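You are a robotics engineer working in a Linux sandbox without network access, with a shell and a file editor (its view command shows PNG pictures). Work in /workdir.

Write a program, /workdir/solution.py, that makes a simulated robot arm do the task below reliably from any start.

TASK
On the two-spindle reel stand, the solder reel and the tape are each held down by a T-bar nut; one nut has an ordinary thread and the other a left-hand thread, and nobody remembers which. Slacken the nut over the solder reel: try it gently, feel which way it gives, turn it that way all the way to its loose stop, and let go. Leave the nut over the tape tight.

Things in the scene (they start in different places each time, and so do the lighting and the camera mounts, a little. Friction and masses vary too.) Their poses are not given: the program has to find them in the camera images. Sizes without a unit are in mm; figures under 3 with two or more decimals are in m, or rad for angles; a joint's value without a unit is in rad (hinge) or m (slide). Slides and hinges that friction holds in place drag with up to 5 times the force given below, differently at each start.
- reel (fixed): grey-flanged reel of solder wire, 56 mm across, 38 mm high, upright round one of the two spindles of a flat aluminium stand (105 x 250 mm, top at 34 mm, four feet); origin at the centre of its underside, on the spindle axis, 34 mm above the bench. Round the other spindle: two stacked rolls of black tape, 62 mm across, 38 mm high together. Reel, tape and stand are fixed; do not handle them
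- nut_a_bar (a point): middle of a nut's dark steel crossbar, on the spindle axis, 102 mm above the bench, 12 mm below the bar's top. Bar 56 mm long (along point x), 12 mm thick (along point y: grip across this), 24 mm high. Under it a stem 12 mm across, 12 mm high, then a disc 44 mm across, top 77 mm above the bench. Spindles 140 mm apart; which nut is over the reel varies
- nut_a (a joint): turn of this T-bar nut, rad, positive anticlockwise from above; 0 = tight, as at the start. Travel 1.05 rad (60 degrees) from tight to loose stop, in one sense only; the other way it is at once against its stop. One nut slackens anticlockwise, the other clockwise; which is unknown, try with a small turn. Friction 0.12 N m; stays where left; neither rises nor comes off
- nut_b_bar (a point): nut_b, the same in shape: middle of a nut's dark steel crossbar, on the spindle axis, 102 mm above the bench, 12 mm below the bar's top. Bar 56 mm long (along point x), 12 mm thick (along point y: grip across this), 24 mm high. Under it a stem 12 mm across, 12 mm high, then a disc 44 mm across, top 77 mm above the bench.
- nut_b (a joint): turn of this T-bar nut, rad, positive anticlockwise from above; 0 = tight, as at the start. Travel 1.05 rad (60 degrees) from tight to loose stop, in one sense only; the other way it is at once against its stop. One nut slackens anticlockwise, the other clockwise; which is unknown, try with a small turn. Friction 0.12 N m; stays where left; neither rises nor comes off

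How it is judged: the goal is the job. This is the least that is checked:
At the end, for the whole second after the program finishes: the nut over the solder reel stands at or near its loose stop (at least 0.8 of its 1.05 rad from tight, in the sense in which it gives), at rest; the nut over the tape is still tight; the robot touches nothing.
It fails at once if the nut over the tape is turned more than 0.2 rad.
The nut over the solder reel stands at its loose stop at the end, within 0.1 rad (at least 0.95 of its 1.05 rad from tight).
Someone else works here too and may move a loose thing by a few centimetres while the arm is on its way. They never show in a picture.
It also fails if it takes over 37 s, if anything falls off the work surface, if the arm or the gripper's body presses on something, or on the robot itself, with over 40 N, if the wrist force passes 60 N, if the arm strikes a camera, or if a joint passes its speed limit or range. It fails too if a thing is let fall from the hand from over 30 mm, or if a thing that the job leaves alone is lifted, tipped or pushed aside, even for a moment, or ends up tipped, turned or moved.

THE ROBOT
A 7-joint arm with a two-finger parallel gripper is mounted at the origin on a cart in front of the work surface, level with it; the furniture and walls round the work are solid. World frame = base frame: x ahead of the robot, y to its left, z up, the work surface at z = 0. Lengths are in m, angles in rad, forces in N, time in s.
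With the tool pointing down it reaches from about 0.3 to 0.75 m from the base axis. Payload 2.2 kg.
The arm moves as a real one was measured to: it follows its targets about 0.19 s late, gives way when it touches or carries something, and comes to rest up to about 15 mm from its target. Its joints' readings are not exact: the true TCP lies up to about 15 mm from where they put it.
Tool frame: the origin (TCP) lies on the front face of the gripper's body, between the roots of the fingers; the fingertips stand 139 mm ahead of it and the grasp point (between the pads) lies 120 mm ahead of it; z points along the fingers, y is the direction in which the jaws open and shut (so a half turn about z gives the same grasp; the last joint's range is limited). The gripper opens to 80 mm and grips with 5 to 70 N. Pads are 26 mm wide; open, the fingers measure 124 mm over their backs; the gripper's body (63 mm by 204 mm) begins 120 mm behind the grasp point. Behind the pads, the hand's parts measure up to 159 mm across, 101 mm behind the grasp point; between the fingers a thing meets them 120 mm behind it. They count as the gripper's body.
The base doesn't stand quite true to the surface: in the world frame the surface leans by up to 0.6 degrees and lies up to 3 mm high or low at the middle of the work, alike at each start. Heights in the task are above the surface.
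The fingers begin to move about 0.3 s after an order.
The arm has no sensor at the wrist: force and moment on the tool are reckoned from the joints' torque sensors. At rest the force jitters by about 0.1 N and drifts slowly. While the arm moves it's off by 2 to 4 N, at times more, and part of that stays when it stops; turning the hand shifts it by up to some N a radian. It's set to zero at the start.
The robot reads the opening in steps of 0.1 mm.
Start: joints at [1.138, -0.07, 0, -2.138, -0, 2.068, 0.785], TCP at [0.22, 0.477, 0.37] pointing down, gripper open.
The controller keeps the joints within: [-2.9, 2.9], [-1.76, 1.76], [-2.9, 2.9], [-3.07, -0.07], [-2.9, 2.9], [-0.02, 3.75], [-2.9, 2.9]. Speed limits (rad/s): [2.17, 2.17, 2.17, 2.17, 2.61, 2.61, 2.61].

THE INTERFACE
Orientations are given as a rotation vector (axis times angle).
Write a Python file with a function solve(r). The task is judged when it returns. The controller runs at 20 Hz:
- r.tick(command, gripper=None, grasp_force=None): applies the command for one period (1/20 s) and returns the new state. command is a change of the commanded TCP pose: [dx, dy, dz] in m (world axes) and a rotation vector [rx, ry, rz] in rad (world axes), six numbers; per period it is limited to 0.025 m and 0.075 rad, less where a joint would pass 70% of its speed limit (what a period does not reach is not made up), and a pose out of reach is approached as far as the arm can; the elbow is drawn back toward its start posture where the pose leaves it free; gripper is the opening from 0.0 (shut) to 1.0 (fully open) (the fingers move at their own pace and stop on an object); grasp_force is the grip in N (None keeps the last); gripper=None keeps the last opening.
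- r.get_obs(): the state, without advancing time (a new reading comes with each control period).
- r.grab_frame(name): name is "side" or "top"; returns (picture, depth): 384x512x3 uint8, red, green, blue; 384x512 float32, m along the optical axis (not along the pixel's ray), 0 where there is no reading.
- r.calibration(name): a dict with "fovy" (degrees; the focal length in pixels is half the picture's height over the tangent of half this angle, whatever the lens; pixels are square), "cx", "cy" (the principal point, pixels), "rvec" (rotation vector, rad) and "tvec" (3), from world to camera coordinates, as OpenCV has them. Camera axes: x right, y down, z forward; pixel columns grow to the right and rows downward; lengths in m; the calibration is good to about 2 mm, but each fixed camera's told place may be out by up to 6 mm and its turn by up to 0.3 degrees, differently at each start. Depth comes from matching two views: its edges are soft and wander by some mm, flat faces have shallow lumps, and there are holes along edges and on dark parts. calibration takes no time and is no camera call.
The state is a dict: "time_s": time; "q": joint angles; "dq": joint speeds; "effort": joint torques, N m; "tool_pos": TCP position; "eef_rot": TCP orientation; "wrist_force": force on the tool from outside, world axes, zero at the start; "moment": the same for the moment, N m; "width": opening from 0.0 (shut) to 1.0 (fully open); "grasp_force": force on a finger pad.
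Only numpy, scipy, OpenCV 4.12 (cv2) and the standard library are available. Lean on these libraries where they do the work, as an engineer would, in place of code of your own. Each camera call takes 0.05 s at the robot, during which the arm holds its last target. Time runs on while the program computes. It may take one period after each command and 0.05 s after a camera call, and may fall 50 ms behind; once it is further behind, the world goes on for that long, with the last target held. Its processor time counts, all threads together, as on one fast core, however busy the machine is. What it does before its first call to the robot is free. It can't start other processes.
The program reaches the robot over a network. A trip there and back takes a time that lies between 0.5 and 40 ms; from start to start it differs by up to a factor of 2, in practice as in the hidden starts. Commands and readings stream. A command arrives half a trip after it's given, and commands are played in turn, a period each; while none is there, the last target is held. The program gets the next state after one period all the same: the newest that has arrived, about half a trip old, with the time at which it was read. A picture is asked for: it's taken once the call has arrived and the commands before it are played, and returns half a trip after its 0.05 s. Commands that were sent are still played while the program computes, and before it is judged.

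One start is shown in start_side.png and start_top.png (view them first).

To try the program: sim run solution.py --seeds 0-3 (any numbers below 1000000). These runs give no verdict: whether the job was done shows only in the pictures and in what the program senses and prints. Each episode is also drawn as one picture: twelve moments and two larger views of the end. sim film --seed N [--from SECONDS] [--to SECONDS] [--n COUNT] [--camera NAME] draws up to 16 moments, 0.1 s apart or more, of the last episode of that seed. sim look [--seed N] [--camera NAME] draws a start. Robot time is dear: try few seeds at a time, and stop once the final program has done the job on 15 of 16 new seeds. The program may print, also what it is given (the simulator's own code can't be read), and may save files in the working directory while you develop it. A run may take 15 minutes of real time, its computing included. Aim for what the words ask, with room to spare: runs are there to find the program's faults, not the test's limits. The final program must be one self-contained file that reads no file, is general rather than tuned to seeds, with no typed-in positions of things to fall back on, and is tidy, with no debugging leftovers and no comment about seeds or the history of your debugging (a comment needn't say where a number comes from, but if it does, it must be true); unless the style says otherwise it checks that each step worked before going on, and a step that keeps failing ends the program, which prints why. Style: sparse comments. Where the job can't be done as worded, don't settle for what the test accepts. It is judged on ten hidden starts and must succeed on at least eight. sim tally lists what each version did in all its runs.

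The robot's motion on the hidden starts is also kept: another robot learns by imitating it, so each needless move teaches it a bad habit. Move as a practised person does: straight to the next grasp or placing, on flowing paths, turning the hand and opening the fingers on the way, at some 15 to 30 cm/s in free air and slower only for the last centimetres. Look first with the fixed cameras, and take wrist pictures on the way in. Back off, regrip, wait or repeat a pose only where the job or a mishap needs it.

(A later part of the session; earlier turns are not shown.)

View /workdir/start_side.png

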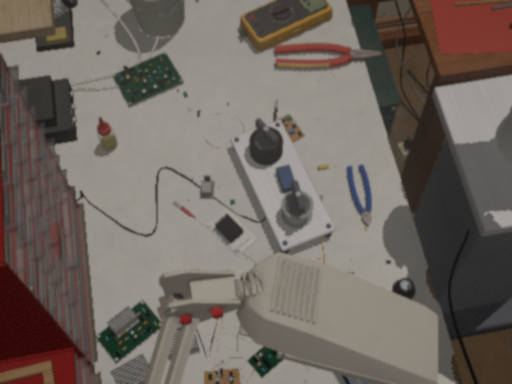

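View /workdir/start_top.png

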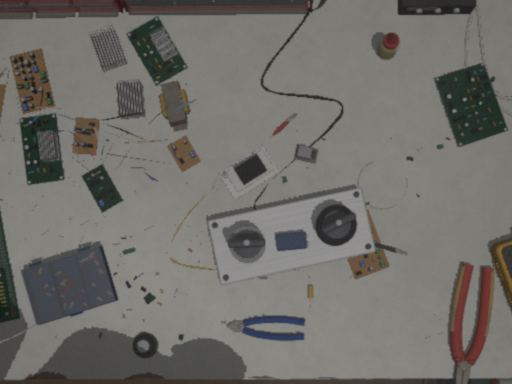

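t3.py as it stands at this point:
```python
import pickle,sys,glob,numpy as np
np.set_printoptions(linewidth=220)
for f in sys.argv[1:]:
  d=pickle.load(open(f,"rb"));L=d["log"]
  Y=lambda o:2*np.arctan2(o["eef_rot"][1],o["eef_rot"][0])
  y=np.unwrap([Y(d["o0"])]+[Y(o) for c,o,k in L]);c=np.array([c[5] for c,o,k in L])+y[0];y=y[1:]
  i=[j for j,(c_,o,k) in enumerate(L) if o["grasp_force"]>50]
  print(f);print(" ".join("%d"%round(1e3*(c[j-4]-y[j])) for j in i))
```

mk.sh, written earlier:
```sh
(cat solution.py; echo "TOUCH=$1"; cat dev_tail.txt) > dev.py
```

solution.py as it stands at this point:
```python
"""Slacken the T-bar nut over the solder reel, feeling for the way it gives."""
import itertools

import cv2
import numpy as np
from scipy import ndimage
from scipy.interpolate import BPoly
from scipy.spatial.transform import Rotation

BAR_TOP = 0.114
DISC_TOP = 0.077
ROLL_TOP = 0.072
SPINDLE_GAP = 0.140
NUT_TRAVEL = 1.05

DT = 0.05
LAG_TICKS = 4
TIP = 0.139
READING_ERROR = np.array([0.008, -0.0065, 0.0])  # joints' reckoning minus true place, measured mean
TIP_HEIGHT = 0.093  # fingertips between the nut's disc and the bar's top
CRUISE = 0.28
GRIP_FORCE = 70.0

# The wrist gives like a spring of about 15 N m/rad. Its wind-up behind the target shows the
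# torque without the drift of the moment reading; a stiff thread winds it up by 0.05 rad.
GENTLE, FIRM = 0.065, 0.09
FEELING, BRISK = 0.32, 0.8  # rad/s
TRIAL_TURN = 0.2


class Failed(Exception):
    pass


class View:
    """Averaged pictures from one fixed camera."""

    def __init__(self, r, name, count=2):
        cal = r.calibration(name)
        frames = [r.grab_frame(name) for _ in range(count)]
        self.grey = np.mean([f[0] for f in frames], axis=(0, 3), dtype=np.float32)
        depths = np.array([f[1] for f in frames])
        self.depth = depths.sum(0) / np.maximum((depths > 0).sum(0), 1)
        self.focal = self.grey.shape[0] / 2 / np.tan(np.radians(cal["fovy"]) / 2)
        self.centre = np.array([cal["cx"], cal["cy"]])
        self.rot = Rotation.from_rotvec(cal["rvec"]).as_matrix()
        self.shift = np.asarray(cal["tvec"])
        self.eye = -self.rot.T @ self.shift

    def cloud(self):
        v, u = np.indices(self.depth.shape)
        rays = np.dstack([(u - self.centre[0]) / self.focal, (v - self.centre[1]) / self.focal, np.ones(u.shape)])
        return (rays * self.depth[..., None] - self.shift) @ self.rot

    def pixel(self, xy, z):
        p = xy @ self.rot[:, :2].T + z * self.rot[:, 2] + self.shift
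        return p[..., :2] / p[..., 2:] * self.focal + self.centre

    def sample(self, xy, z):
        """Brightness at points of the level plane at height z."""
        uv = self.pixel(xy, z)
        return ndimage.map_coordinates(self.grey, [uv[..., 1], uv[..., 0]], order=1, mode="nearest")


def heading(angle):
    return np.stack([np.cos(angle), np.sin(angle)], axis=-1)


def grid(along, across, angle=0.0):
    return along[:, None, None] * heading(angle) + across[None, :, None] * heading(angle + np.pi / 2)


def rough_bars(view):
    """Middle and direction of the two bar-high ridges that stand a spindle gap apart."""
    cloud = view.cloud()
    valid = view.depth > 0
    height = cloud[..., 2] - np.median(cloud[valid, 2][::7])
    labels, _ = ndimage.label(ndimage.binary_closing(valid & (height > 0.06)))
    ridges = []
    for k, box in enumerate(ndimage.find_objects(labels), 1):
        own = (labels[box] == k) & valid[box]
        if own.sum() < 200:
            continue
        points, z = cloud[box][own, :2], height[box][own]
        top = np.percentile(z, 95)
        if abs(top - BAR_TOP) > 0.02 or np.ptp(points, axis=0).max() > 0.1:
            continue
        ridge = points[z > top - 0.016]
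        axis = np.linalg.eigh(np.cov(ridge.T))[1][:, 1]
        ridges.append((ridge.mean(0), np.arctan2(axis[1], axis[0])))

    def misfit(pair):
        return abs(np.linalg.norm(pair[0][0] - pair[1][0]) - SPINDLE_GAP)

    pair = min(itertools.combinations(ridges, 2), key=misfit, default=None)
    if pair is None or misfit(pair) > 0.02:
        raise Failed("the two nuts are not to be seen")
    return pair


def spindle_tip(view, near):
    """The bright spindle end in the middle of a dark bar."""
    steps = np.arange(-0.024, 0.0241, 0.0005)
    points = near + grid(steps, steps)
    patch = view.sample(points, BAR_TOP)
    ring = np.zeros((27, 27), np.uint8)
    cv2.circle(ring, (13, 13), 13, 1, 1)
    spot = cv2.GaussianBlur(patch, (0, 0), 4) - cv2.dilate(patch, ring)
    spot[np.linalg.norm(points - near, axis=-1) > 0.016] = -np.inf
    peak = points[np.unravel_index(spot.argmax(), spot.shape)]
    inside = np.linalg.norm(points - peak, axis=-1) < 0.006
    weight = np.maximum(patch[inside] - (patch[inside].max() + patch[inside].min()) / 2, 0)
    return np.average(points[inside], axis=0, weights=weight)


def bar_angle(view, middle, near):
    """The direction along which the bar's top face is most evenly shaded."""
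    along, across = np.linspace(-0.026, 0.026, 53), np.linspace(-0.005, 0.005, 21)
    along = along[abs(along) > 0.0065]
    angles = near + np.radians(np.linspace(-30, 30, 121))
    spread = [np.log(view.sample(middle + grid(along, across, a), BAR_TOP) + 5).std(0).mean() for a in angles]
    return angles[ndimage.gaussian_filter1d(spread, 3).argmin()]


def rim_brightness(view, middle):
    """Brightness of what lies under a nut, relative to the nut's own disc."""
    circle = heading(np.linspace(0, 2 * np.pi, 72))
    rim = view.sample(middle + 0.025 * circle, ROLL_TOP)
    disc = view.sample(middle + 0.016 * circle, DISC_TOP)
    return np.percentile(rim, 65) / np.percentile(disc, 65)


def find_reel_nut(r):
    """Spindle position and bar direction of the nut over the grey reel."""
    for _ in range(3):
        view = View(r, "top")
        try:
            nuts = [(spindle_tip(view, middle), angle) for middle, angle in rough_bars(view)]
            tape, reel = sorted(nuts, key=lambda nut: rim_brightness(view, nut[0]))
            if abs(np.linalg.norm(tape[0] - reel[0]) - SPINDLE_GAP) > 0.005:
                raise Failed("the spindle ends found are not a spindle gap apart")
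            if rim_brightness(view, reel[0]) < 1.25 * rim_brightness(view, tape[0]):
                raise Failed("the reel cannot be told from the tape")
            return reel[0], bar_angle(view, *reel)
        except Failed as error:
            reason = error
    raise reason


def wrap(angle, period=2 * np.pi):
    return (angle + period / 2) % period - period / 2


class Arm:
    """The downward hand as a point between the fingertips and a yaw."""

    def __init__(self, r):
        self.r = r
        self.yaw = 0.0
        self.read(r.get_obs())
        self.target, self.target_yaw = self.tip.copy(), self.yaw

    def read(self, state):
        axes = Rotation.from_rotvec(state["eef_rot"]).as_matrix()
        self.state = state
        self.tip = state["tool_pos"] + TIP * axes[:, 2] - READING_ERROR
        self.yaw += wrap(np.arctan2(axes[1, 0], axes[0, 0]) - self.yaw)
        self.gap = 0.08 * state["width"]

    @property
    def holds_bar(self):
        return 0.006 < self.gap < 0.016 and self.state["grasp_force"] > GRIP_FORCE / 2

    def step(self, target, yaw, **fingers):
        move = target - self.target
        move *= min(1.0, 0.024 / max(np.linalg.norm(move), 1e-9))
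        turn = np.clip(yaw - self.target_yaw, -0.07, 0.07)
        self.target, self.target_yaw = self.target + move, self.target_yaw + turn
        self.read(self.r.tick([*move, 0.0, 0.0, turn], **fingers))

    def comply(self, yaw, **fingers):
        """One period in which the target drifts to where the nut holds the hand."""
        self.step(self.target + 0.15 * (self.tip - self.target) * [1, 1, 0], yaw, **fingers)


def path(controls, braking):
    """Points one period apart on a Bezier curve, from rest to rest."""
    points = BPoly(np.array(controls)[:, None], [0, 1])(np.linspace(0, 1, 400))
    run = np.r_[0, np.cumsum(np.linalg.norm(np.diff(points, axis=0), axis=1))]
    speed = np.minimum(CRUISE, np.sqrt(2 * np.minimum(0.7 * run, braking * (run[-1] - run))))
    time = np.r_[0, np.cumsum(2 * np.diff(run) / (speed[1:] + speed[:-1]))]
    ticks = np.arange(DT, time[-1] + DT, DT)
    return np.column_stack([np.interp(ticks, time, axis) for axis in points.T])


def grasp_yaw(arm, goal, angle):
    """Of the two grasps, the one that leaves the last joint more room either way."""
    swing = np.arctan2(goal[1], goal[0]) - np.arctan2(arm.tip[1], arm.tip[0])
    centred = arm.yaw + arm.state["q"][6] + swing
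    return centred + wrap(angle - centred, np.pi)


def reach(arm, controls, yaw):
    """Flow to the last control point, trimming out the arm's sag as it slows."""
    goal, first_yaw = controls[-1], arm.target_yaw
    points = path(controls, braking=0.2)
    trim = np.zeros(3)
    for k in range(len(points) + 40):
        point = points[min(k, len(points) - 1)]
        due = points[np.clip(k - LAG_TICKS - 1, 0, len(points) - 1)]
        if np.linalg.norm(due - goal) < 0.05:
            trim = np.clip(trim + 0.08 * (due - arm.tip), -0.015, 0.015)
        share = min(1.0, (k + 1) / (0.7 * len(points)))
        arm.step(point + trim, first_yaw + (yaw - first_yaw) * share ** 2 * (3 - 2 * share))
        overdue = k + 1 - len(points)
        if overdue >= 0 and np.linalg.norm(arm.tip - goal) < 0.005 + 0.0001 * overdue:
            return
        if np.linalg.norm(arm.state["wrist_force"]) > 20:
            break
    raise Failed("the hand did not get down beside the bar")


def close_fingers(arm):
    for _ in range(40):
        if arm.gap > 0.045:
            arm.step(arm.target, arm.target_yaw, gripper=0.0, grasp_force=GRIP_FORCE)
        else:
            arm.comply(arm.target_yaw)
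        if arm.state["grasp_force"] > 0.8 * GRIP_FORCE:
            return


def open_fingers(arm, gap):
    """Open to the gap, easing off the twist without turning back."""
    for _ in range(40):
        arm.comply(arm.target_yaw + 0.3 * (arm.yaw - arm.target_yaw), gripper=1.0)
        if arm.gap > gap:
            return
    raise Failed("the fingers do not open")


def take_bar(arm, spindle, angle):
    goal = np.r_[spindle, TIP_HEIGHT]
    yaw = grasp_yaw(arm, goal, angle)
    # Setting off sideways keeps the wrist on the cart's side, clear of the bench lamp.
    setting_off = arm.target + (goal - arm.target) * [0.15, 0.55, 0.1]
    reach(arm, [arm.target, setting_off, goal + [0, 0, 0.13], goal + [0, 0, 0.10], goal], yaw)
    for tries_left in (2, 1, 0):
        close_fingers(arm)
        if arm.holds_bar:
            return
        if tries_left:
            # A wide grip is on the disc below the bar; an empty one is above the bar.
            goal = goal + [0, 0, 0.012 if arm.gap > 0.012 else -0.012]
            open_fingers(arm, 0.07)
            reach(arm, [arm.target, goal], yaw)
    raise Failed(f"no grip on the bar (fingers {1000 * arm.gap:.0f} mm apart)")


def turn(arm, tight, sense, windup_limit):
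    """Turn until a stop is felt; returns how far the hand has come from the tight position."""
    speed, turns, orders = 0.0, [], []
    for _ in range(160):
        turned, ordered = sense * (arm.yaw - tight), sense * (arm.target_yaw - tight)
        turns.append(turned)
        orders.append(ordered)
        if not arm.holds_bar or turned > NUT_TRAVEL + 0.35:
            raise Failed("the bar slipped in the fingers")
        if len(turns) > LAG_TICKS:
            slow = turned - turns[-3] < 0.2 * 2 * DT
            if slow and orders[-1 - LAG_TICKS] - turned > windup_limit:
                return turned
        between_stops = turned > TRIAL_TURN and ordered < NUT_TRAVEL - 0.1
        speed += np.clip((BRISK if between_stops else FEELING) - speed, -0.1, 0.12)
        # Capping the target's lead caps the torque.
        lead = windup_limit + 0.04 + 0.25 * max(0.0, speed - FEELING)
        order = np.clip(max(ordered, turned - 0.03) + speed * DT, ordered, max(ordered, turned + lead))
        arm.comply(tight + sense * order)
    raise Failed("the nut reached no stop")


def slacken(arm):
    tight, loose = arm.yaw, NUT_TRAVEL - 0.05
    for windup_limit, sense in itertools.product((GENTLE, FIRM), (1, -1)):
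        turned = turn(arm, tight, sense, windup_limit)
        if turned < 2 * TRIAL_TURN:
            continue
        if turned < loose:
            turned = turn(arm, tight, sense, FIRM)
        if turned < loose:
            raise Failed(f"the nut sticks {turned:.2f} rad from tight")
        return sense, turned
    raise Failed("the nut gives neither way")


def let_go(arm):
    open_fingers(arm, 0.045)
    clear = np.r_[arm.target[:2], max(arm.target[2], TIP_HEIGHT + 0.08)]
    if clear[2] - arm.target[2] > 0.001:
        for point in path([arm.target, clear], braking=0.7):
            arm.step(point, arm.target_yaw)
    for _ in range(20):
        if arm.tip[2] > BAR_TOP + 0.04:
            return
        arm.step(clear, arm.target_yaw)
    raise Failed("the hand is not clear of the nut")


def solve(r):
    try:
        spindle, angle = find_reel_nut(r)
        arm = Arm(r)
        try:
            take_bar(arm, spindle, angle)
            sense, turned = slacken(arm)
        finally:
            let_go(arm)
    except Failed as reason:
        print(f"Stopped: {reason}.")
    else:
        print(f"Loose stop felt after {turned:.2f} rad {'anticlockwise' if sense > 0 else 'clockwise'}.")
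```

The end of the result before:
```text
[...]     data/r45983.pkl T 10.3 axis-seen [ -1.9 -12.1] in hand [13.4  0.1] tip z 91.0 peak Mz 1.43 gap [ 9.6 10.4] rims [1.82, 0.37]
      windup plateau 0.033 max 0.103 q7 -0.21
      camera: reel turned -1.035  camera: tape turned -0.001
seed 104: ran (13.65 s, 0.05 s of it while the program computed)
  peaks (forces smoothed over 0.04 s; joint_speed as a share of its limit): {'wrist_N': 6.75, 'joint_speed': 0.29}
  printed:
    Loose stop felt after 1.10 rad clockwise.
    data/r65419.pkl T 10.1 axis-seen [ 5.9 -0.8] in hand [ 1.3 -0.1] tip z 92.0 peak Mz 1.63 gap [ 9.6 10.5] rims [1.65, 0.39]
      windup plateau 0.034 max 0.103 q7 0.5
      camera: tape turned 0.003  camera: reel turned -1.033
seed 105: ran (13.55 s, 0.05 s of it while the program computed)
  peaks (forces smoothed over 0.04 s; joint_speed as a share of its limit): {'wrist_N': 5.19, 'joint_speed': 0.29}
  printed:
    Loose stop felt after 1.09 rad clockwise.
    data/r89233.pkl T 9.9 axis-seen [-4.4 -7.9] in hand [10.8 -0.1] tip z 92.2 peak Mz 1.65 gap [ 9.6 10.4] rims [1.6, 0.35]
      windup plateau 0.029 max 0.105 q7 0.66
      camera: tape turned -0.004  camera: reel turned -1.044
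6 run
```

```bash
cd /workdir; python3 - <<'E'
s=open("solution.py").read()
x='''        # Capping the target's lead caps the torque.
        lead = windup_limit + 0.04 + 0.25 * max(0.0, speed - FEELING)
'''
assert x in s
s=s.replace(x,'''        # Capping the target's lead caps the torque, most tightly during the trial turn.
        lead = windup_limit + (0.04 if turned > TRIAL_TURN else 0.02) + 0.25 * max(0.0, speed - FEELING)
''')
open("solution.py","w").write(s)
E
sh mk.sh 0; sim run dev.py --seeds 200-205 | grep -v drawn; ls -t data/r*.pkl | head -6 | xargs python3 t3.py
```

```text
seed 200: ran (14.0 s, 0.05 s of it while the program computed)
  peaks (forces smoothed over 0.04 s; joint_speed as a share of its limit): {'wrist_N': 6.86, 'joint_speed': 0.31}
  printed:
    Loose stop felt after 1.11 rad clockwise.
    data/r19135.pkl T 10.1 axis-seen [4.2 6.2] in hand [-3.8  0. ] tip z 92.5 peak Mz 1.86 gap [ 9.6 10.5] rims [1.62, 0.34]
      windup plateau 0.033 max 0.093 q7 0.58
      camera: reel turned -1.053  camera: tape turned -0.000
seed 201: ran (13.81 s, 0.06 s of it while the program computed)
  peaks (forces smoothed over 0.04 s; joint_speed as a share of its limit): {'wrist_N': 3.46, 'joint_speed': 0.34}
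  printed:
    Loose stop felt after 1.10 rad clockwise.
    data/r22409.pkl T 9.9 axis-seen [ 0.7 -1.5] in hand [ 5.8 -0. ] tip z 92.6 peak Mz 1.44 gap [ 9.6 10.5] rims [1.59, 0.34]
      windup plateau 0.023 max 0.092 q7 0.42
      camera: tape turned -0.000  camera: reel turned -1.037
seed 202: ran (13.82 s, 0.07 s of it while the program computed)
  peaks (forces smoothed over 0.04 s; joint_speed as a share of its limit): {'wrist_N': 11.96, 'joint_speed': 0.37}
  printed:
    Loose stop felt after 1.11 rad clockwise.
    data/r24611.pkl T 10.4 axis-seen [-5.1  1.7] in hand [-0.5 -0. ] tip z 90.8 peak Mz 1.73 gap [ 9.7 10.6] rims [1.6, 0.36]
      windup plateau 0.030 max 0.091 q7 -0.03
      camera: reel turned -1.043  camera: tape turned -0.002
seed 203: ran (13.85 s, 0.05 s of it while the program computed)
  peaks (forces smoothed over 0.04 s; joint_speed as a share of its limit): {'wrist_N': 5.21, 'joint_speed': 0.31}
  printed:
    Loose stop felt after 1.12 rad clockwise.
    data/r43145.pkl T 10.0 axis-seen [ 2.6 -6.7] in hand [10.1  0. ] tip z 92.5 peak Mz 1.82 gap [ 9.6 10.4] rims [1.6, 0.35]
      windup plateau 0.028 max 0.092 q7 0.48
      camera: reel turned -1.078  camera: tape turned 0.001
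seed 204: ran (13.2 s, 0.05 s of it while the program computed)
  peaks (forces smoothed over 0.04 s; joint_speed as a share of its limit): {'wrist_N': 9.36, 'joint_speed': 0.28}
  printed:
    Loose stop felt after 1.12 rad anticlockwise.
    data/r41882.pkl T 9.2 axis-seen [-3.9  5.9] in hand [-1.8  0. ] tip z 92.3 peak Mz 1.64 gap [ 9.7 10.1] rims [1.79, 0.37]
      windup plateau 0.042 max 0.091 q7 -1.34
      camera: reel turned 1.053  camera: tape turned 0.006
seed 205: ran (13.93 s, 0.05 s of it while the program computed)
  peaks (forces smoothed over 0.04 s; joint_speed as a share of its limit): {'wrist_N': 3.36, 'joint_speed': 0.32}
  printed:
    Loose stop felt after 1.12 rad clockwise.
    data/r66237.pkl T 10.2 axis-seen [0.7 0.1] in hand [4.6 0. ] tip z 91.8 peak Mz 1.73 gap [ 9.7 10.5] rims [1.66, 0.44]
      windup plateau 0.032 max 0.093 q7 0.38
      camera: reel turned -1.046  camera: tape turned 0.003
6 run
data/r66237.pkl
5 3 1 -1 -3 0 7 17 25 34 45 54 56 60 64 66 68 71 78 88 38 34 26 18 10 1 -7 -15 -20 -24 -29 -32 -29 -28 -29 -29 -29 -29 -29 -29 -29 -29 -29 -29 -29 -29 -29 -29 -26 -19 -18 -17 -19 -24 -28 -30 -32 -34 -36 -35 -35 -35 -35 -36 -36 -36 -37 -43 -56 -48 -45 -44 -38 -29 -30 -32 -33 -34 -37 -43 -48 -55 -61 -64 -68 -71 -74 -83 -93 -67 -52
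data/r41882.pkl
6 5 5 4 1 2 7 16 24 31 38 43 42 41 41 41 41 41 41 41 41 41 41 41 41 41 41 41 41 41 41 37 29 28 28 30 35 39 42 47 45 44 45 45 45 45 45 45 45 46 52 65 57 54 54 47 37 40 43 43 42 42 42 42 42 42 43 47 52 57 63 69 72 76 83 91 65 51
data/r24611.pkl
9 6 5 3 -1 0 5 13 21 28 37 48 51 55 59 63 66 68 71 78 89 38 34 26 18 9 0 -8 -16 -21 -25 -30 -32 -30 -29 -30 -30 -30 -30 -30 -30 -30 -30 -30 -30 -30 -30 -30 -30 -30 -27 -19 -18 -18 -19 -24 -28 -30 -31 -33 -35 -34 -34 -34 -34 -34 -34 -34 -35 -41 -54 -46 -43 -43 -36 -28 -29 -30 -32 -37 -41 -47 -53 -60 -64 -67 -70 -74 -82 -91 -65 -51
data/r22409.pkl
7 5 4 2 1 3 9 17 23 30 39 46 48 54 60 63 65 68 71 78 88 38 34 26 18 9 1 -6 -11 -14 -16 -19 -20 -19 -18 -19 -19 -19 -19 -19 -19 -19 -19 -19 -19 -19 -19 -16 -10 -9 -8 -9 -14 -18 -20 -21 -22 -23 -24 -24 -24 -25 -25 -25 -26 -33 -45 -38 -34 -34 -28 -20 -21 -23 -28 -35 -41 -48 -56 -62 -64 -67 -71 -74 -83 -92 -66 -52
data/r19135.pkl
10 7 6 4 1 1 6 15 23 32 42 52 55 59 63 66 68 70 77 88 38 34 26 17 9 0 -9 -17 -22 -27 -32 -34 -32 -32 -32 -32 -32 -32 -32 -32 -32 -32 -32 -32 -32 -32 -32 -32 -32 -32 -29 -21 -20 -20 -22 -27 -31 -33 -35 -38 -38 -37 -37 -38 -38 -38 -38 -38 -39 -45 -58 -50 -46 -46 -39 -30 -32 -33 -35 -35 -38 -43 -48 -55 -61 -65 -68 -71 -75 -83 -93 -67 -53
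data/r43145.pkl
9 7 5 4 2 4 10 19 28 37 48 55 58 61 65 67 69 71 78 89 39 35 27 19 10 1 -8 -14 -18 -21 -25 -27 -25 -25 -26 -26 -26 -26 -26 -26 -26 -26 -26 -26 -26 -26 -26 -23 -16 -15 -14 -16 -21 -25 -27 -28 -29 -31 -32 -31 -31 -31 -32 -32 -32 -39 -51 -44 -40 -40 -34 -26 -27 -27 -28 -29 -31 -36 -41 -48 -55 -61 -64 -68 -71 -74 -83 -92 -66 -52
```

```bash
cd /workdir; sim run dev.py --seeds 206-215 | grep -v -e drawn -e printed; cat solution.py
```

```text
seed 206: ran (13.86 s, 0.06 s of it while the program computed)
  peaks (forces smoothed over 0.04 s; joint_speed as a share of its limit): {'wrist_N': 3.41, 'joint_speed': 0.3}
    Loose stop felt after 1.09 rad clockwise.
    data/r27732.pkl T 10.4 axis-seen [0.9 1. ] in hand [ 3. -0.] tip z 91.6 peak Mz 1.99 gap [ 9.6 10.5] rims [1.48, 0.67]
      windup plateau 0.020 max 0.092 q7 0.45
      camera: tape turned 0.003  camera: reel turned -0.995
seed 207: ran (13.65 s, 0.05 s of it while the program computed)
  peaks (forces smoothed over 0.04 s; joint_speed as a share of its limit): {'wrist_N': 6.93, 'joint_speed': 0.33}
    Loose stop felt after 1.08 rad clockwise.
    data/r60616.pkl T 10.3 axis-seen [2.9 2.3] in hand [-1.2  0. ] tip z 92.0 peak Mz 1.71 gap [ 9.6 10.5] rims [1.75, 0.37]
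      windup plateau 0.022 max 0.091 q7 0.13
      camera: reel turned -1.010  camera: tape turned 0.002
seed 208: ran (14.1 s, 0.05 s of it while the program computed)
  peaks (forces smoothed over 0.04 s; joint_speed as a share of its limit): {'wrist_N': 6.41, 'joint_speed': 0.34}
    Loose stop felt after 1.09 rad clockwise.
    data/r44060.pkl T 10.5 axis-seen [ 0.4 -0.3] in hand [4.8 0. ] tip z 91.3 peak Mz 1.68 gap [ 9.7 10.5] rims [1.62, 0.36]
      windup plateau 0.030 max 0.093 q7 0.17
      camera: reel turned -1.013  camera: tape turned -0.007
seed 209: ran (13.3 s, 0.05 s of it while the program computed)
  peaks (forces smoothed over 0.04 s; joint_speed as a share of its limit): {'wrist_N': 4.69, 'joint_speed': 0.27}
    Loose stop felt after 1.13 rad anticlockwise.
    data/r60760.pkl T 9.5 axis-seen [2.8 7.9] in hand [-7.2  0.2] tip z 92.6 peak Mz 0.99 gap [ 9.6 10. ] rims [1.61, 0.68]
      windup plateau 0.046 max 0.091 q7 -1.39
      camera: reel turned 1.024  camera: tape turned -0.001
seed 210: ran (13.24 s, 0.06 s of it while the program computed)
  peaks (forces smoothed over 0.04 s; joint_speed as a share of its limit): {'wrist_N': 5.36, 'joint_speed': 0.3}
    Loose stop felt after 1.12 rad anticlockwise.
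    data/r25886.pkl T 9.3 axis-seen [ 2.1 12.4] in hand [-10.2   0.3] tip z 92.7 peak Mz 2.25 gap [ 9.6 10. ] rims [1.81, 0.39]
      windup plateau 0.042 max 0.091 q7 -1.58
      camera: tape turned 0.000  camera: reel turned 1.028
seed 211: ran (12.84 s, 0.06 s of it while the program computed)
  peaks (forces smoothed over 0.04 s; joint_speed as a share of its limit): {'wrist_N': 4.52, 'joint_speed': 0.3}
    Loose stop felt after 1.15 rad anticlockwise.
    data/r38404.pkl T 9.5 axis-seen [1.1 1.3] in hand [ 1.5 -0. ] tip z 91.4 peak Mz 1.44 gap [9.6 9.9] rims [1.71, 0.38]
      windup plateau 0.034 max 0.091 q7 -1.99
      camera: reel turned 1.102  camera: tape turned -0.008
seed 212: ran (13.77 s, 0.07 s of it while the program computed)
  peaks (forces smoothed over 0.04 s; joint_speed as a share of its limit): {'wrist_N': 10.95, 'joint_speed': 0.41}
    Loose stop felt after 1.10 rad clockwise.
    data/r64073.pkl T 10.4 axis-seen [-3.  -0.4] in hand [ 1.6 -0. ] tip z 90.1 peak Mz 1.67 gap [ 9.6 10.5] rims [1.59, 0.74]
      windup plateau 0.025 max 0.091 q7 -0.31
      camera: reel turned -1.054  camera: tape turned 0.003
seed 213: ran (13.65 s, 0.05 s of it while the program computed)
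  peaks (forces smoothed over 0.04 s; joint_speed as a share of its limit): {'wrist_N': 4.06, 'joint_speed': 0.35}
    Loose stop felt after 1.10 rad clockwise.
    data/r64566.pkl T 10.1 axis-seen [ 1.7 -1.5] in hand [4.5 0. ] tip z 91.6 peak Mz 1.58 gap [ 9.6 10.5] rims [1.52, 0.65]
      windup plateau 0.020 max 0.091 q7 0.14
      camera: tape turned 0.007  camera: reel turned -1.024
seed 214: ran (13.0 s, 0.05 s of it while the program computed)
  peaks (forces smoothed over 0.04 s; joint_speed as a share of its limit): {'wrist_N': 5.43, 'joint_speed': 0.42}
    Loose stop felt after 1.13 rad anticlockwise.
    data/r71996.pkl T 9.7 axis-seen [1.3 3.4] in hand [-1.7  0.1] tip z 91.3 peak Mz 1.59 gap [ 9.6 10. ] rims [1.59, 0.72]
      windup plateau 0.041 max 0.091 q7 -2.46
      camera: reel turned 1.059  camera: tape turned 0.003
seed 215: ran (13.44 s, 0.05 s of it while the program computed)
  peaks (forces smoothed over 0.04 s; joint_speed as a share of its limit): {'wrist_N': 10.11, 'joint_speed': 0.48}
    Loose stop felt after 1.15 rad anticlockwise.
    data/r26718.pkl T 10.1 axis-seen [-1.  -4.7] in hand [ 6.2 -0.3] tip z 89.9 peak Mz 1.40 gap [ 9.6 10. ] rims [1.77, 0.41]
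      windup plateau 0.044 max 0.091 q7 -2.55
      camera: reel turned 1.118  camera: tape turned 0.005
10 run
"""Slacken the T-bar nut over the solder reel, feeling for the way it gives."""
import itertools

import cv2
import numpy as np
from scipy import ndimage
from scipy.interpolate import BPoly
from scipy.spatial.transform import Rotation

BAR_TOP = 0.114
DISC_TOP = 0.077
ROLL_TOP = 0.072
SPINDLE_GAP = 0.140
NUT_TRAVEL = 1.05

DT = 0.05
LAG_TICKS = 4
TIP = 0.139
READING_ERROR = np.array([0.008, -0.0065, 0.0])  # joints' reckoning minus true place, measured mean
TIP_HEIGHT = 0.093  # fingertips between the nut's disc and the bar's top
CRUISE = 0.28
GRIP_FORCE = 70.0

# The wrist gives like a spring of about 15 N m/rad. Its wind-up behind the target shows the
# torque without the drift of the moment reading; a stiff thread winds it up by 0.05 rad.
GENTLE, FIRM = 0.065, 0.09
FEELING, BRISK = 0.32, 0.8  # rad/s
TRIAL_TURN = 0.2


class Failed(Exception):
    pass


class View:
    """Averaged pictures from one fixed camera."""

    def __init__(self, r, name, count=2):
        cal = r.calibration(name)
        frames = [r.grab_frame(name) for _ in range(count)]
        self.grey = np.mean([f[0] for f in frames], axis=(0, 3), dtype=np.float32)
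        depths = np.array([f[1] for f in frames])
        self.depth = depths.sum(0) / np.maximum((depths > 0).sum(0), 1)
        self.focal = self.grey.shape[0] / 2 / np.tan(np.radians(cal["fovy"]) / 2)
        self.centre = np.array([cal["cx"], cal["cy"]])
        self.rot = Rotation.from_rotvec(cal["rvec"]).as_matrix()
        self.shift = np.asarray(cal["tvec"])
        self.eye = -self.rot.T @ self.shift

    def cloud(self):
        v, u = np.indices(self.depth.shape)
        rays = np.dstack([(u - self.centre[0]) / self.focal, (v - self.centre[1]) / self.focal, np.ones(u.shape)])
        return (rays * self.depth[..., None] - self.shift) @ self.rot

    def pixel(self, xy, z):
        p = xy @ self.rot[:, :2].T + z * self.rot[:, 2] + self.shift
        return p[..., :2] / p[..., 2:] * self.focal + self.centre

    def sample(self, xy, z):
        """Brightness at points of the level plane at height z."""
        uv = self.pixel(xy, z)
        return ndimage.map_coordinates(self.grey, [uv[..., 1], uv[..., 0]], order=1, mode="nearest")


def heading(angle):
    return np.stack([np.cos(angle), np.sin(angle)], axis=-1)


def grid(along, across, angle=0.0):
    return along[:, None, None] * heading(angle) + across[None, :, None] * heading(angle + np.pi / 2)


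def rough_bars(view):
    """Middle and direction of the two bar-high ridges that stand a spindle gap apart."""
    cloud = view.cloud()
    valid = view.depth > 0
    height = cloud[..., 2] - np.median(cloud[valid, 2][::7])
    labels, _ = ndimage.label(ndimage.binary_closing(valid & (height > 0.06)))
    ridges = []
    for k, box in enumerate(ndimage.find_objects(labels), 1):
        own = (labels[box] == k) & valid[box]
        if own.sum() < 200:
            continue
        points, z = cloud[box][own, :2], height[box][own]
        top = np.percentile(z, 95)
        if abs(top - BAR_TOP) > 0.02 or np.ptp(points, axis=0).max() > 0.1:
            continue
        ridge = points[z > top - 0.016]
        axis = np.linalg.eigh(np.cov(ridge.T))[1][:, 1]
        ridges.append((ridge.mean(0), np.arctan2(axis[1], axis[0])))

    def misfit(pair):
        return abs(np.linalg.norm(pair[0][0] - pair[1][0]) - SPINDLE_GAP)

    pair = min(itertools.combinations(ridges, 2), key=misfit, default=None)
    if pair is None or misfit(pair) > 0.02:
        raise Failed("the two nuts are not to be seen")
    return pair


def spindle_tip(view, near):
    """The bright spindle end in the middle of a dark bar."""
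    steps = np.arange(-0.024, 0.0241, 0.0005)
    points = near + grid(steps, steps)
    patch = view.sample(points, BAR_TOP)
    ring = np.zeros((27, 27), np.uint8)
    cv2.circle(ring, (13, 13), 13, 1, 1)
    spot = cv2.GaussianBlur(patch, (0, 0), 4) - cv2.dilate(patch, ring)
    spot[np.linalg.norm(points - near, axis=-1) > 0.016] = -np.inf
    peak = points[np.unravel_index(spot.argmax(), spot.shape)]
    inside = np.linalg.norm(points - peak, axis=-1) < 0.006
    weight = np.maximum(patch[inside] - (patch[inside].max() + patch[inside].min()) / 2, 0)
    return np.average(points[inside], axis=0, weights=weight)


def bar_angle(view, middle, near):
    """The direction along which the bar's top face is most evenly shaded."""
    along, across = np.linspace(-0.026, 0.026, 53), np.linspace(-0.005, 0.005, 21)
    along = along[abs(along) > 0.0065]
    angles = near + np.radians(np.linspace(-30, 30, 121))
    spread = [np.log(view.sample(middle + grid(along, across, a), BAR_TOP) + 5).std(0).mean() for a in angles]
    return angles[ndimage.gaussian_filter1d(spread, 3).argmin()]


def rim_brightness(view, middle):
    """Brightness of what lies under a nut, relative to the nut's own disc."""
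    circle = heading(np.linspace(0, 2 * np.pi, 72))
    rim = view.sample(middle + 0.025 * circle, ROLL_TOP)
    disc = view.sample(middle + 0.016 * circle, DISC_TOP)
    return np.percentile(rim, 65) / np.percentile(disc, 65)


def find_reel_nut(r):
    """Spindle position and bar direction of the nut over the grey reel."""
    for _ in range(3):
        view = View(r, "top")
        try:
            nuts = [(spindle_tip(view, middle), angle) for middle, angle in rough_bars(view)]
            tape, reel = sorted(nuts, key=lambda nut: rim_brightness(view, nut[0]))
            if abs(np.linalg.norm(tape[0] - reel[0]) - SPINDLE_GAP) > 0.005:
                raise Failed("the spindle ends found are not a spindle gap apart")
            if rim_brightness(view, reel[0]) < 1.25 * rim_brightness(view, tape[0]):
                raise Failed("the reel cannot be told from the tape")
            return reel[0], bar_angle(view, *reel)
        except Failed as error:
            reason = error
    raise reason


def wrap(angle, period=2 * np.pi):
    return (angle + period / 2) % period - period / 2


class Arm:
    """The downward hand as a point between the fingertips and a yaw."""

    def __init__(self, r):
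        self.r = r
        self.yaw = 0.0
        self.read(r.get_obs())
        self.target, self.target_yaw = self.tip.copy(), self.yaw

    def read(self, state):
        axes = Rotation.from_rotvec(state["eef_rot"]).as_matrix()
        self.state = state
        self.tip = state["tool_pos"] + TIP * axes[:, 2] - READING_ERROR
        self.yaw += wrap(np.arctan2(axes[1, 0], axes[0, 0]) - self.yaw)
        self.gap = 0.08 * state["width"]

    @property
    def holds_bar(self):
        return 0.006 < self.gap < 0.016 and self.state["grasp_force"] > GRIP_FORCE / 2

    def step(self, target, yaw, **fingers):
        move = target - self.target
        move *= min(1.0, 0.024 / max(np.linalg.norm(move), 1e-9))
        turn = np.clip(yaw - self.target_yaw, -0.07, 0.07)
        self.target, self.target_yaw = self.target + move, self.target_yaw + turn
        self.read(self.r.tick([*move, 0.0, 0.0, turn], **fingers))

    def comply(self, yaw, **fingers):
        """One period in which the target drifts to where the nut holds the hand."""
        self.step(self.target + 0.15 * (self.tip - self.target) * [1, 1, 0], yaw, **fingers)


def path(controls, braking):
    """Points one period apart on a Bezier curve, from rest to rest."""
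    points = BPoly(np.array(controls)[:, None], [0, 1])(np.linspace(0, 1, 400))
    run = np.r_[0, np.cumsum(np.linalg.norm(np.diff(points, axis=0), axis=1))]
    speed = np.minimum(CRUISE, np.sqrt(2 * np.minimum(0.7 * run, braking * (run[-1] - run))))
    time = np.r_[0, np.cumsum(2 * np.diff(run) / (speed[1:] + speed[:-1]))]
    ticks = np.arange(DT, time[-1] + DT, DT)
    return np.column_stack([np.interp(ticks, time, axis) for axis in points.T])


def grasp_yaw(arm, goal, angle):
    """Of the two grasps, the one that leaves the last joint more room either way."""
    swing = np.arctan2(goal[1], goal[0]) - np.arctan2(arm.tip[1], arm.tip[0])
    centred = arm.yaw + arm.state["q"][6] + swing
    return centred + wrap(angle - centred, np.pi)


def reach(arm, controls, yaw):
    """Flow to the last control point, trimming out the arm's sag as it slows."""
    goal, first_yaw = controls[-1], arm.target_yaw
    points = path(controls, braking=0.2)
    trim = np.zeros(3)
    for k in range(len(points) + 40):
        point = points[min(k, len(points) - 1)]
        due = points[np.clip(k - LAG_TICKS - 1, 0, len(points) - 1)]
        if np.linalg.norm(due - goal) < 0.05:
            trim = np.clip(trim + 0.08 * (due - arm.tip), -0.015, 0.015)
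        share = min(1.0, (k + 1) / (0.7 * len(points)))
        arm.step(point + trim, first_yaw + (yaw - first_yaw) * share ** 2 * (3 - 2 * share))
        overdue = k + 1 - len(points)
        if overdue >= 0 and np.linalg.norm(arm.tip - goal) < 0.005 + 0.0001 * overdue:
            return
        if np.linalg.norm(arm.state["wrist_force"]) > 20:
            break
    raise Failed("the hand did not get down beside the bar")


def close_fingers(arm):
    for _ in range(40):
        if arm.gap > 0.045:
            arm.step(arm.target, arm.target_yaw, gripper=0.0, grasp_force=GRIP_FORCE)
        else:
            arm.comply(arm.target_yaw)
        if arm.state["grasp_force"] > 0.8 * GRIP_FORCE:
            return


def open_fingers(arm, gap):
    """Open to the gap, easing off the twist without turning back."""
    for _ in range(40):
        arm.comply(arm.target_yaw + 0.3 * (arm.yaw - arm.target_yaw), gripper=1.0)
        if arm.gap > gap:
            return
    raise Failed("the fingers do not open")


def take_bar(arm, spindle, angle):
    goal = np.r_[spindle, TIP_HEIGHT]
    yaw = grasp_yaw(arm, goal, angle)
    # Setting off sideways keeps the wrist on the cart's side, clear of the bench lamp.
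    setting_off = arm.target + (goal - arm.target) * [0.15, 0.55, 0.1]
    reach(arm, [arm.target, setting_off, goal + [0, 0, 0.13], goal + [0, 0, 0.10], goal], yaw)
    for tries_left in (2, 1, 0):
        close_fingers(arm)
        if arm.holds_bar:
            return
        if tries_left:
            # A wide grip is on the disc below the bar; an empty one is above the bar.
            goal = goal + [0, 0, 0.012 if arm.gap > 0.012 else -0.012]
            open_fingers(arm, 0.07)
            reach(arm, [arm.target, goal], yaw)
    raise Failed(f"no grip on the bar (fingers {1000 * arm.gap:.0f} mm apart)")


def turn(arm, tight, sense, windup_limit):
    """Turn until a stop is felt; returns how far the hand has come from the tight position."""
    speed, turns, orders = 0.0, [], []
    for _ in range(160):
        turned, ordered = sense * (arm.yaw - tight), sense * (arm.target_yaw - tight)
        turns.append(turned)
        orders.append(ordered)
        if not arm.holds_bar or turned > NUT_TRAVEL + 0.35:
            raise Failed("the bar slipped in the fingers")
        if len(turns) > LAG_TICKS:
            slow = turned - turns[-3] < 0.2 * 2 * DT
            if slow and orders[-1 - LAG_TICKS] - turned > windup_limit:
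                return turned
        between_stops = turned > TRIAL_TURN and ordered < NUT_TRAVEL - 0.1
        speed += np.clip((BRISK if between_stops else FEELING) - speed, -0.1, 0.12)
        # Capping the target's lead caps the torque, most tightly during the trial turn.
        lead = windup_limit + (0.04 if turned > TRIAL_TURN else 0.02) + 0.25 * max(0.0, speed - FEELING)
        order = np.clip(max(ordered, turned - 0.03) + speed * DT, ordered, max(ordered, turned + lead))
        arm.comply(tight + sense * order)
    raise Failed("the nut reached no stop")


def slacken(arm):
    tight, loose = arm.yaw, NUT_TRAVEL - 0.05
    for windup_limit, sense in itertools.product((GENTLE, FIRM), (1, -1)):
        turned = turn(arm, tight, sense, windup_limit)
        if turned < 2 * TRIAL_TURN:
            continue
        if turned < loose:
            turned = turn(arm, tight, sense, FIRM)
        if turned < loose:
            raise Failed(f"the nut sticks {turned:.2f} rad from tight")
        return sense, turned
    raise Failed("the nut gives neither way")


def let_go(arm):
    open_fingers(arm, 0.045)
    clear = np.r_[arm.target[:2], max(arm.target[2], TIP_HEIGHT + 0.08)]
    if clear[2] - arm.target[2] > 0.001:
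        for point in path([arm.target, clear], braking=0.7):
            arm.step(point, arm.target_yaw)
    for _ in range(20):
        if arm.tip[2] > BAR_TOP + 0.04:
            return
        arm.step(clear, arm.target_yaw)
    raise Failed("the hand is not clear of the nut")


def solve(r):
    try:
        spindle, angle = find_reel_nut(r)
        arm = Arm(r)
        try:
            take_bar(arm, spindle, angle)
            sense, turned = slacken(arm)
        finally:
            let_go(arm)
    except Failed as reason:
        print(f"Stopped: {reason}.")
    else:
        print(f"Loose stop felt after {turned:.2f} rad {'anticlockwise' if sense > 0 else 'clockwise'}.")
```

```bash
cd /workdir; python3 -c "
import cv2,numpy as np
I=[cv2.imread('data/r%s.png'%n) for n in (27732,60616,44060,60760,38404,26718)]
cv2.imwrite('a.png',np.vstack([np.hstack(I[i:i+2]) for i in (0,2,4)]))"; sim film --seed 206 --from 0.5 --to 10.4 --n 16 --camera side
```

View /workdir/a.png

```text
picture: /workdir/pics/part_1_206.png
```

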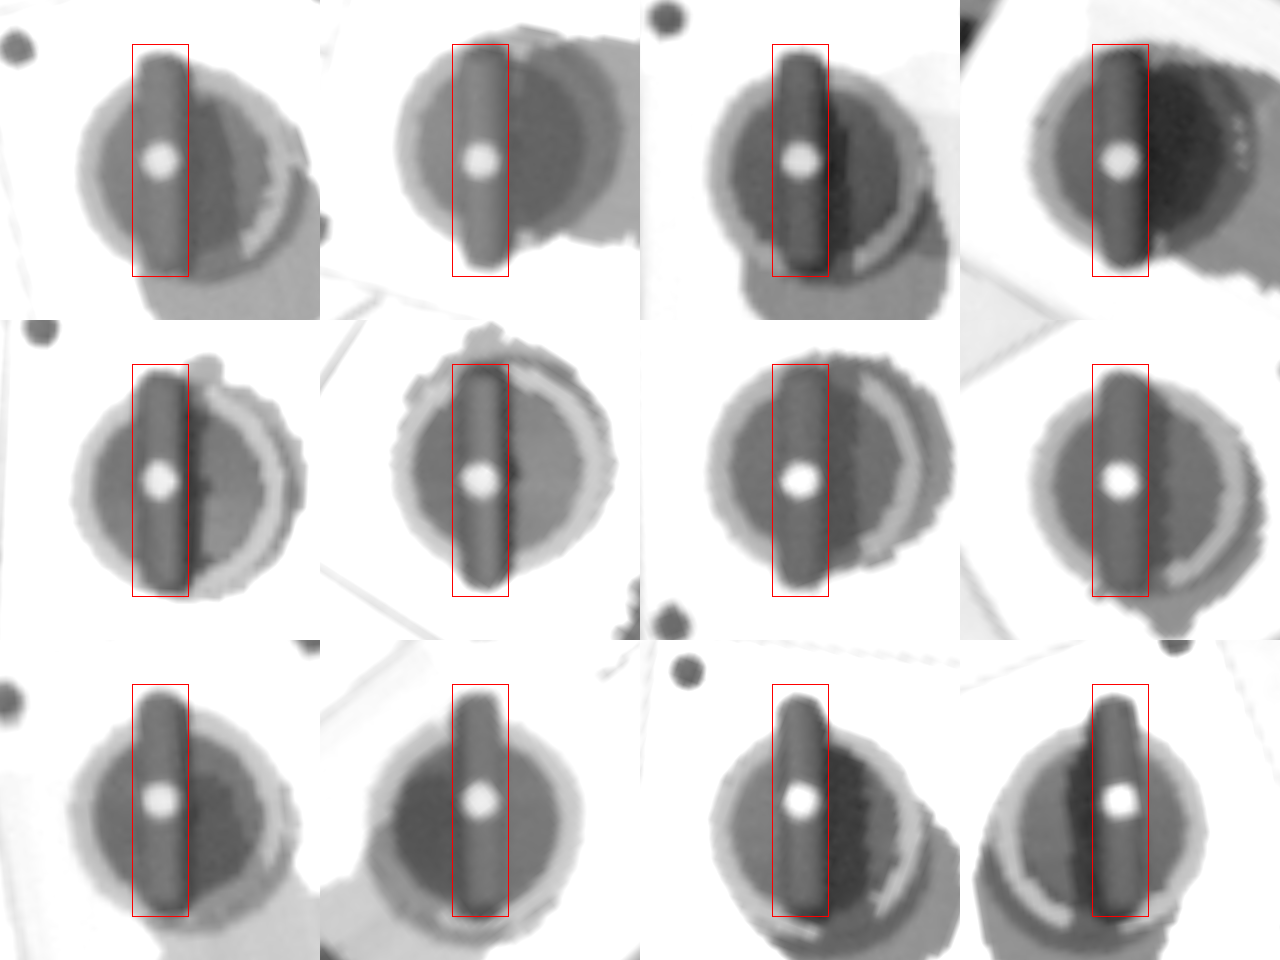

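```bash
cd /workdir; sed -i '/self.eye = /d' solution.py; sim run solution.py --seeds 300-301
sh mk.sh 0; sed -i 's/return centred + wrap(angle - centred, np.pi)/return centred + wrap(angle - centred, np.pi) - np.pi/' dev.py; sim run dev.py --seeds 215; sim tally
```

View /workdir/pics/part_1_206.png

```text
seed 300: ran (10.12 s)
  peaks (forces smoothed over 0.04 s; joint_speed as a share of its limit): {'wrist_N': 4.62, 'joint_speed': 0.29}
  printed:
    Loose stop felt after 1.12 rad anticlockwise.
seed 301: ran (11.37 s)
  peaks (forces smoothed over 0.04 s; joint_speed as a share of its limit): {'wrist_N': 8.2, 'joint_speed': 0.36}
  printed:
    Loose stop felt after 1.11 rad clockwise.
seed 300 drawn, picture: /workdir/pics/film_43_300.png
seed 301 drawn, picture: /workdir/pics/film_43_301.png
2 run
seed 215: ran (13.39 s, 0.05 s of it while the program computed)
  peaks (forces smoothed over 0.04 s; joint_speed as a share of its limit): {'wrist_N': 9.78, 'joint_speed': 0.3}
  printed:
    Loose stop felt after 1.16 rad anticlockwise.
    data/r26718.pkl T 10.1 axis-seen [-0.9 -4.7] in hand [-7.3  0.2] tip z 92.5 peak Mz 1.32 gap [ 9.6 10. ] rims [1.77, 0.41]
      windup plateau 0.044 max 0.090 q7 0.6
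      camera: reel turned 1.118  camera: tape turned -0.004
seed 215 drawn, picture: /workdir/pics/film_44_215.png
1 run
version 1, cap.py: 8 runs, on seeds 0-7; peak wrist force 0 N, highest fall 0 mm, largest shift of a thing to be left alone 0 mm
version 2, e1.py: 2 runs, on seeds 0-1; peak wrist force 6 N, highest fall 0 mm, largest shift of a thing to be left alone 0 mm
version 3, dev.py: 4 runs, on seeds 0-3; peak wrist force 11 N, highest fall 0 mm, largest shift of a thing to be left alone 0 mm
version 4, dev.py: 5 runs, on seeds 1,4-7; peak wrist force 10 N, highest fall 0 mm, largest shift of a thing to be left alone 0 mm
version 5, dev.py: 6 runs, on seeds 100-105; peak wrist force 12 N, highest fall 0 mm, largest shift of a thing to be left alone 0 mm
version 6, dev.py: 16 runs, on seeds 200-215; peak wrist force 12 N, highest fall 0 mm, largest shift of a thing to be left alone 0 mm
version 7, solution.py as it stands: 2 runs, on seeds 300-301; peak wrist force 8 N, highest fall 0 mm, largest shift of a thing to be left alone 0 mm
version 8, dev.py: 1 runs, on seeds 215; peak wrist force 10 N, highest fall 0 mm, largest shift of a thing to be left alone 0 mm
```

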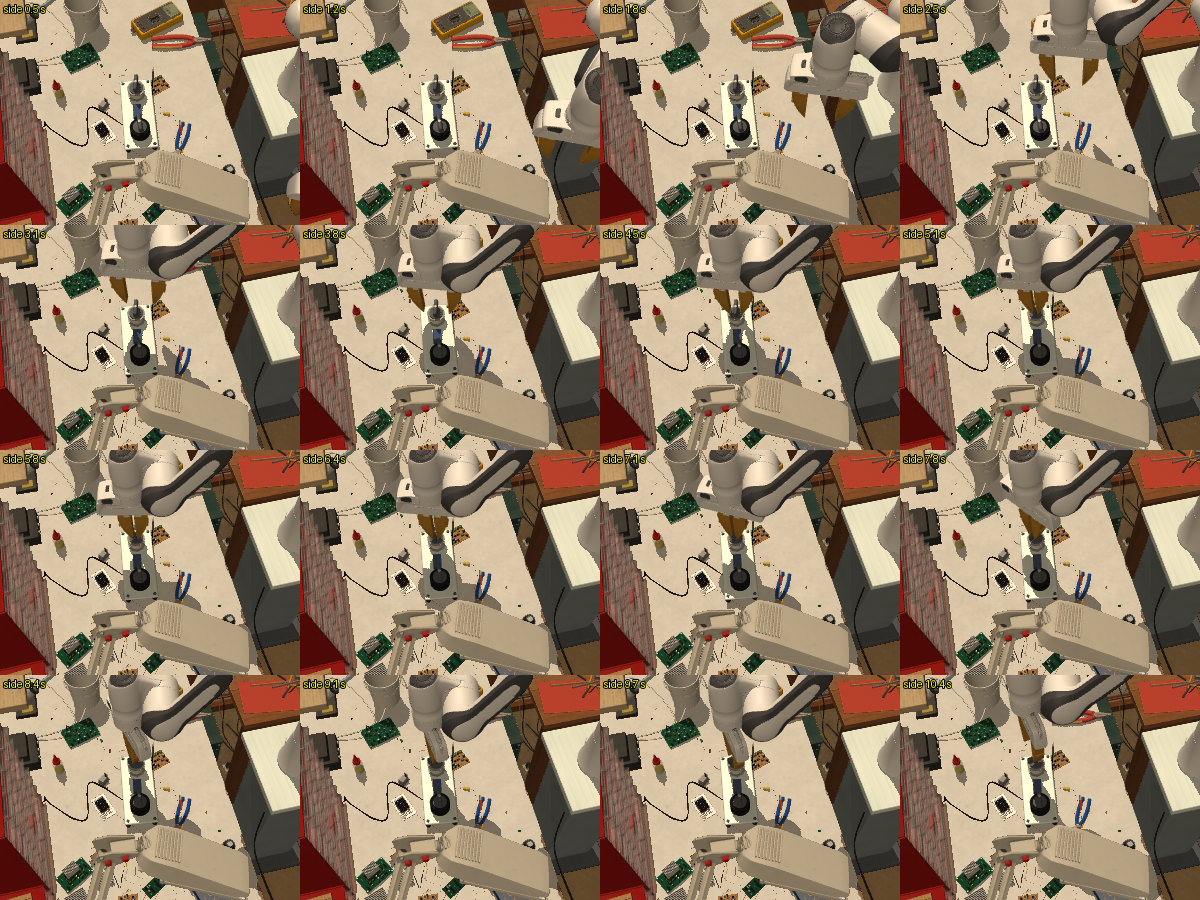

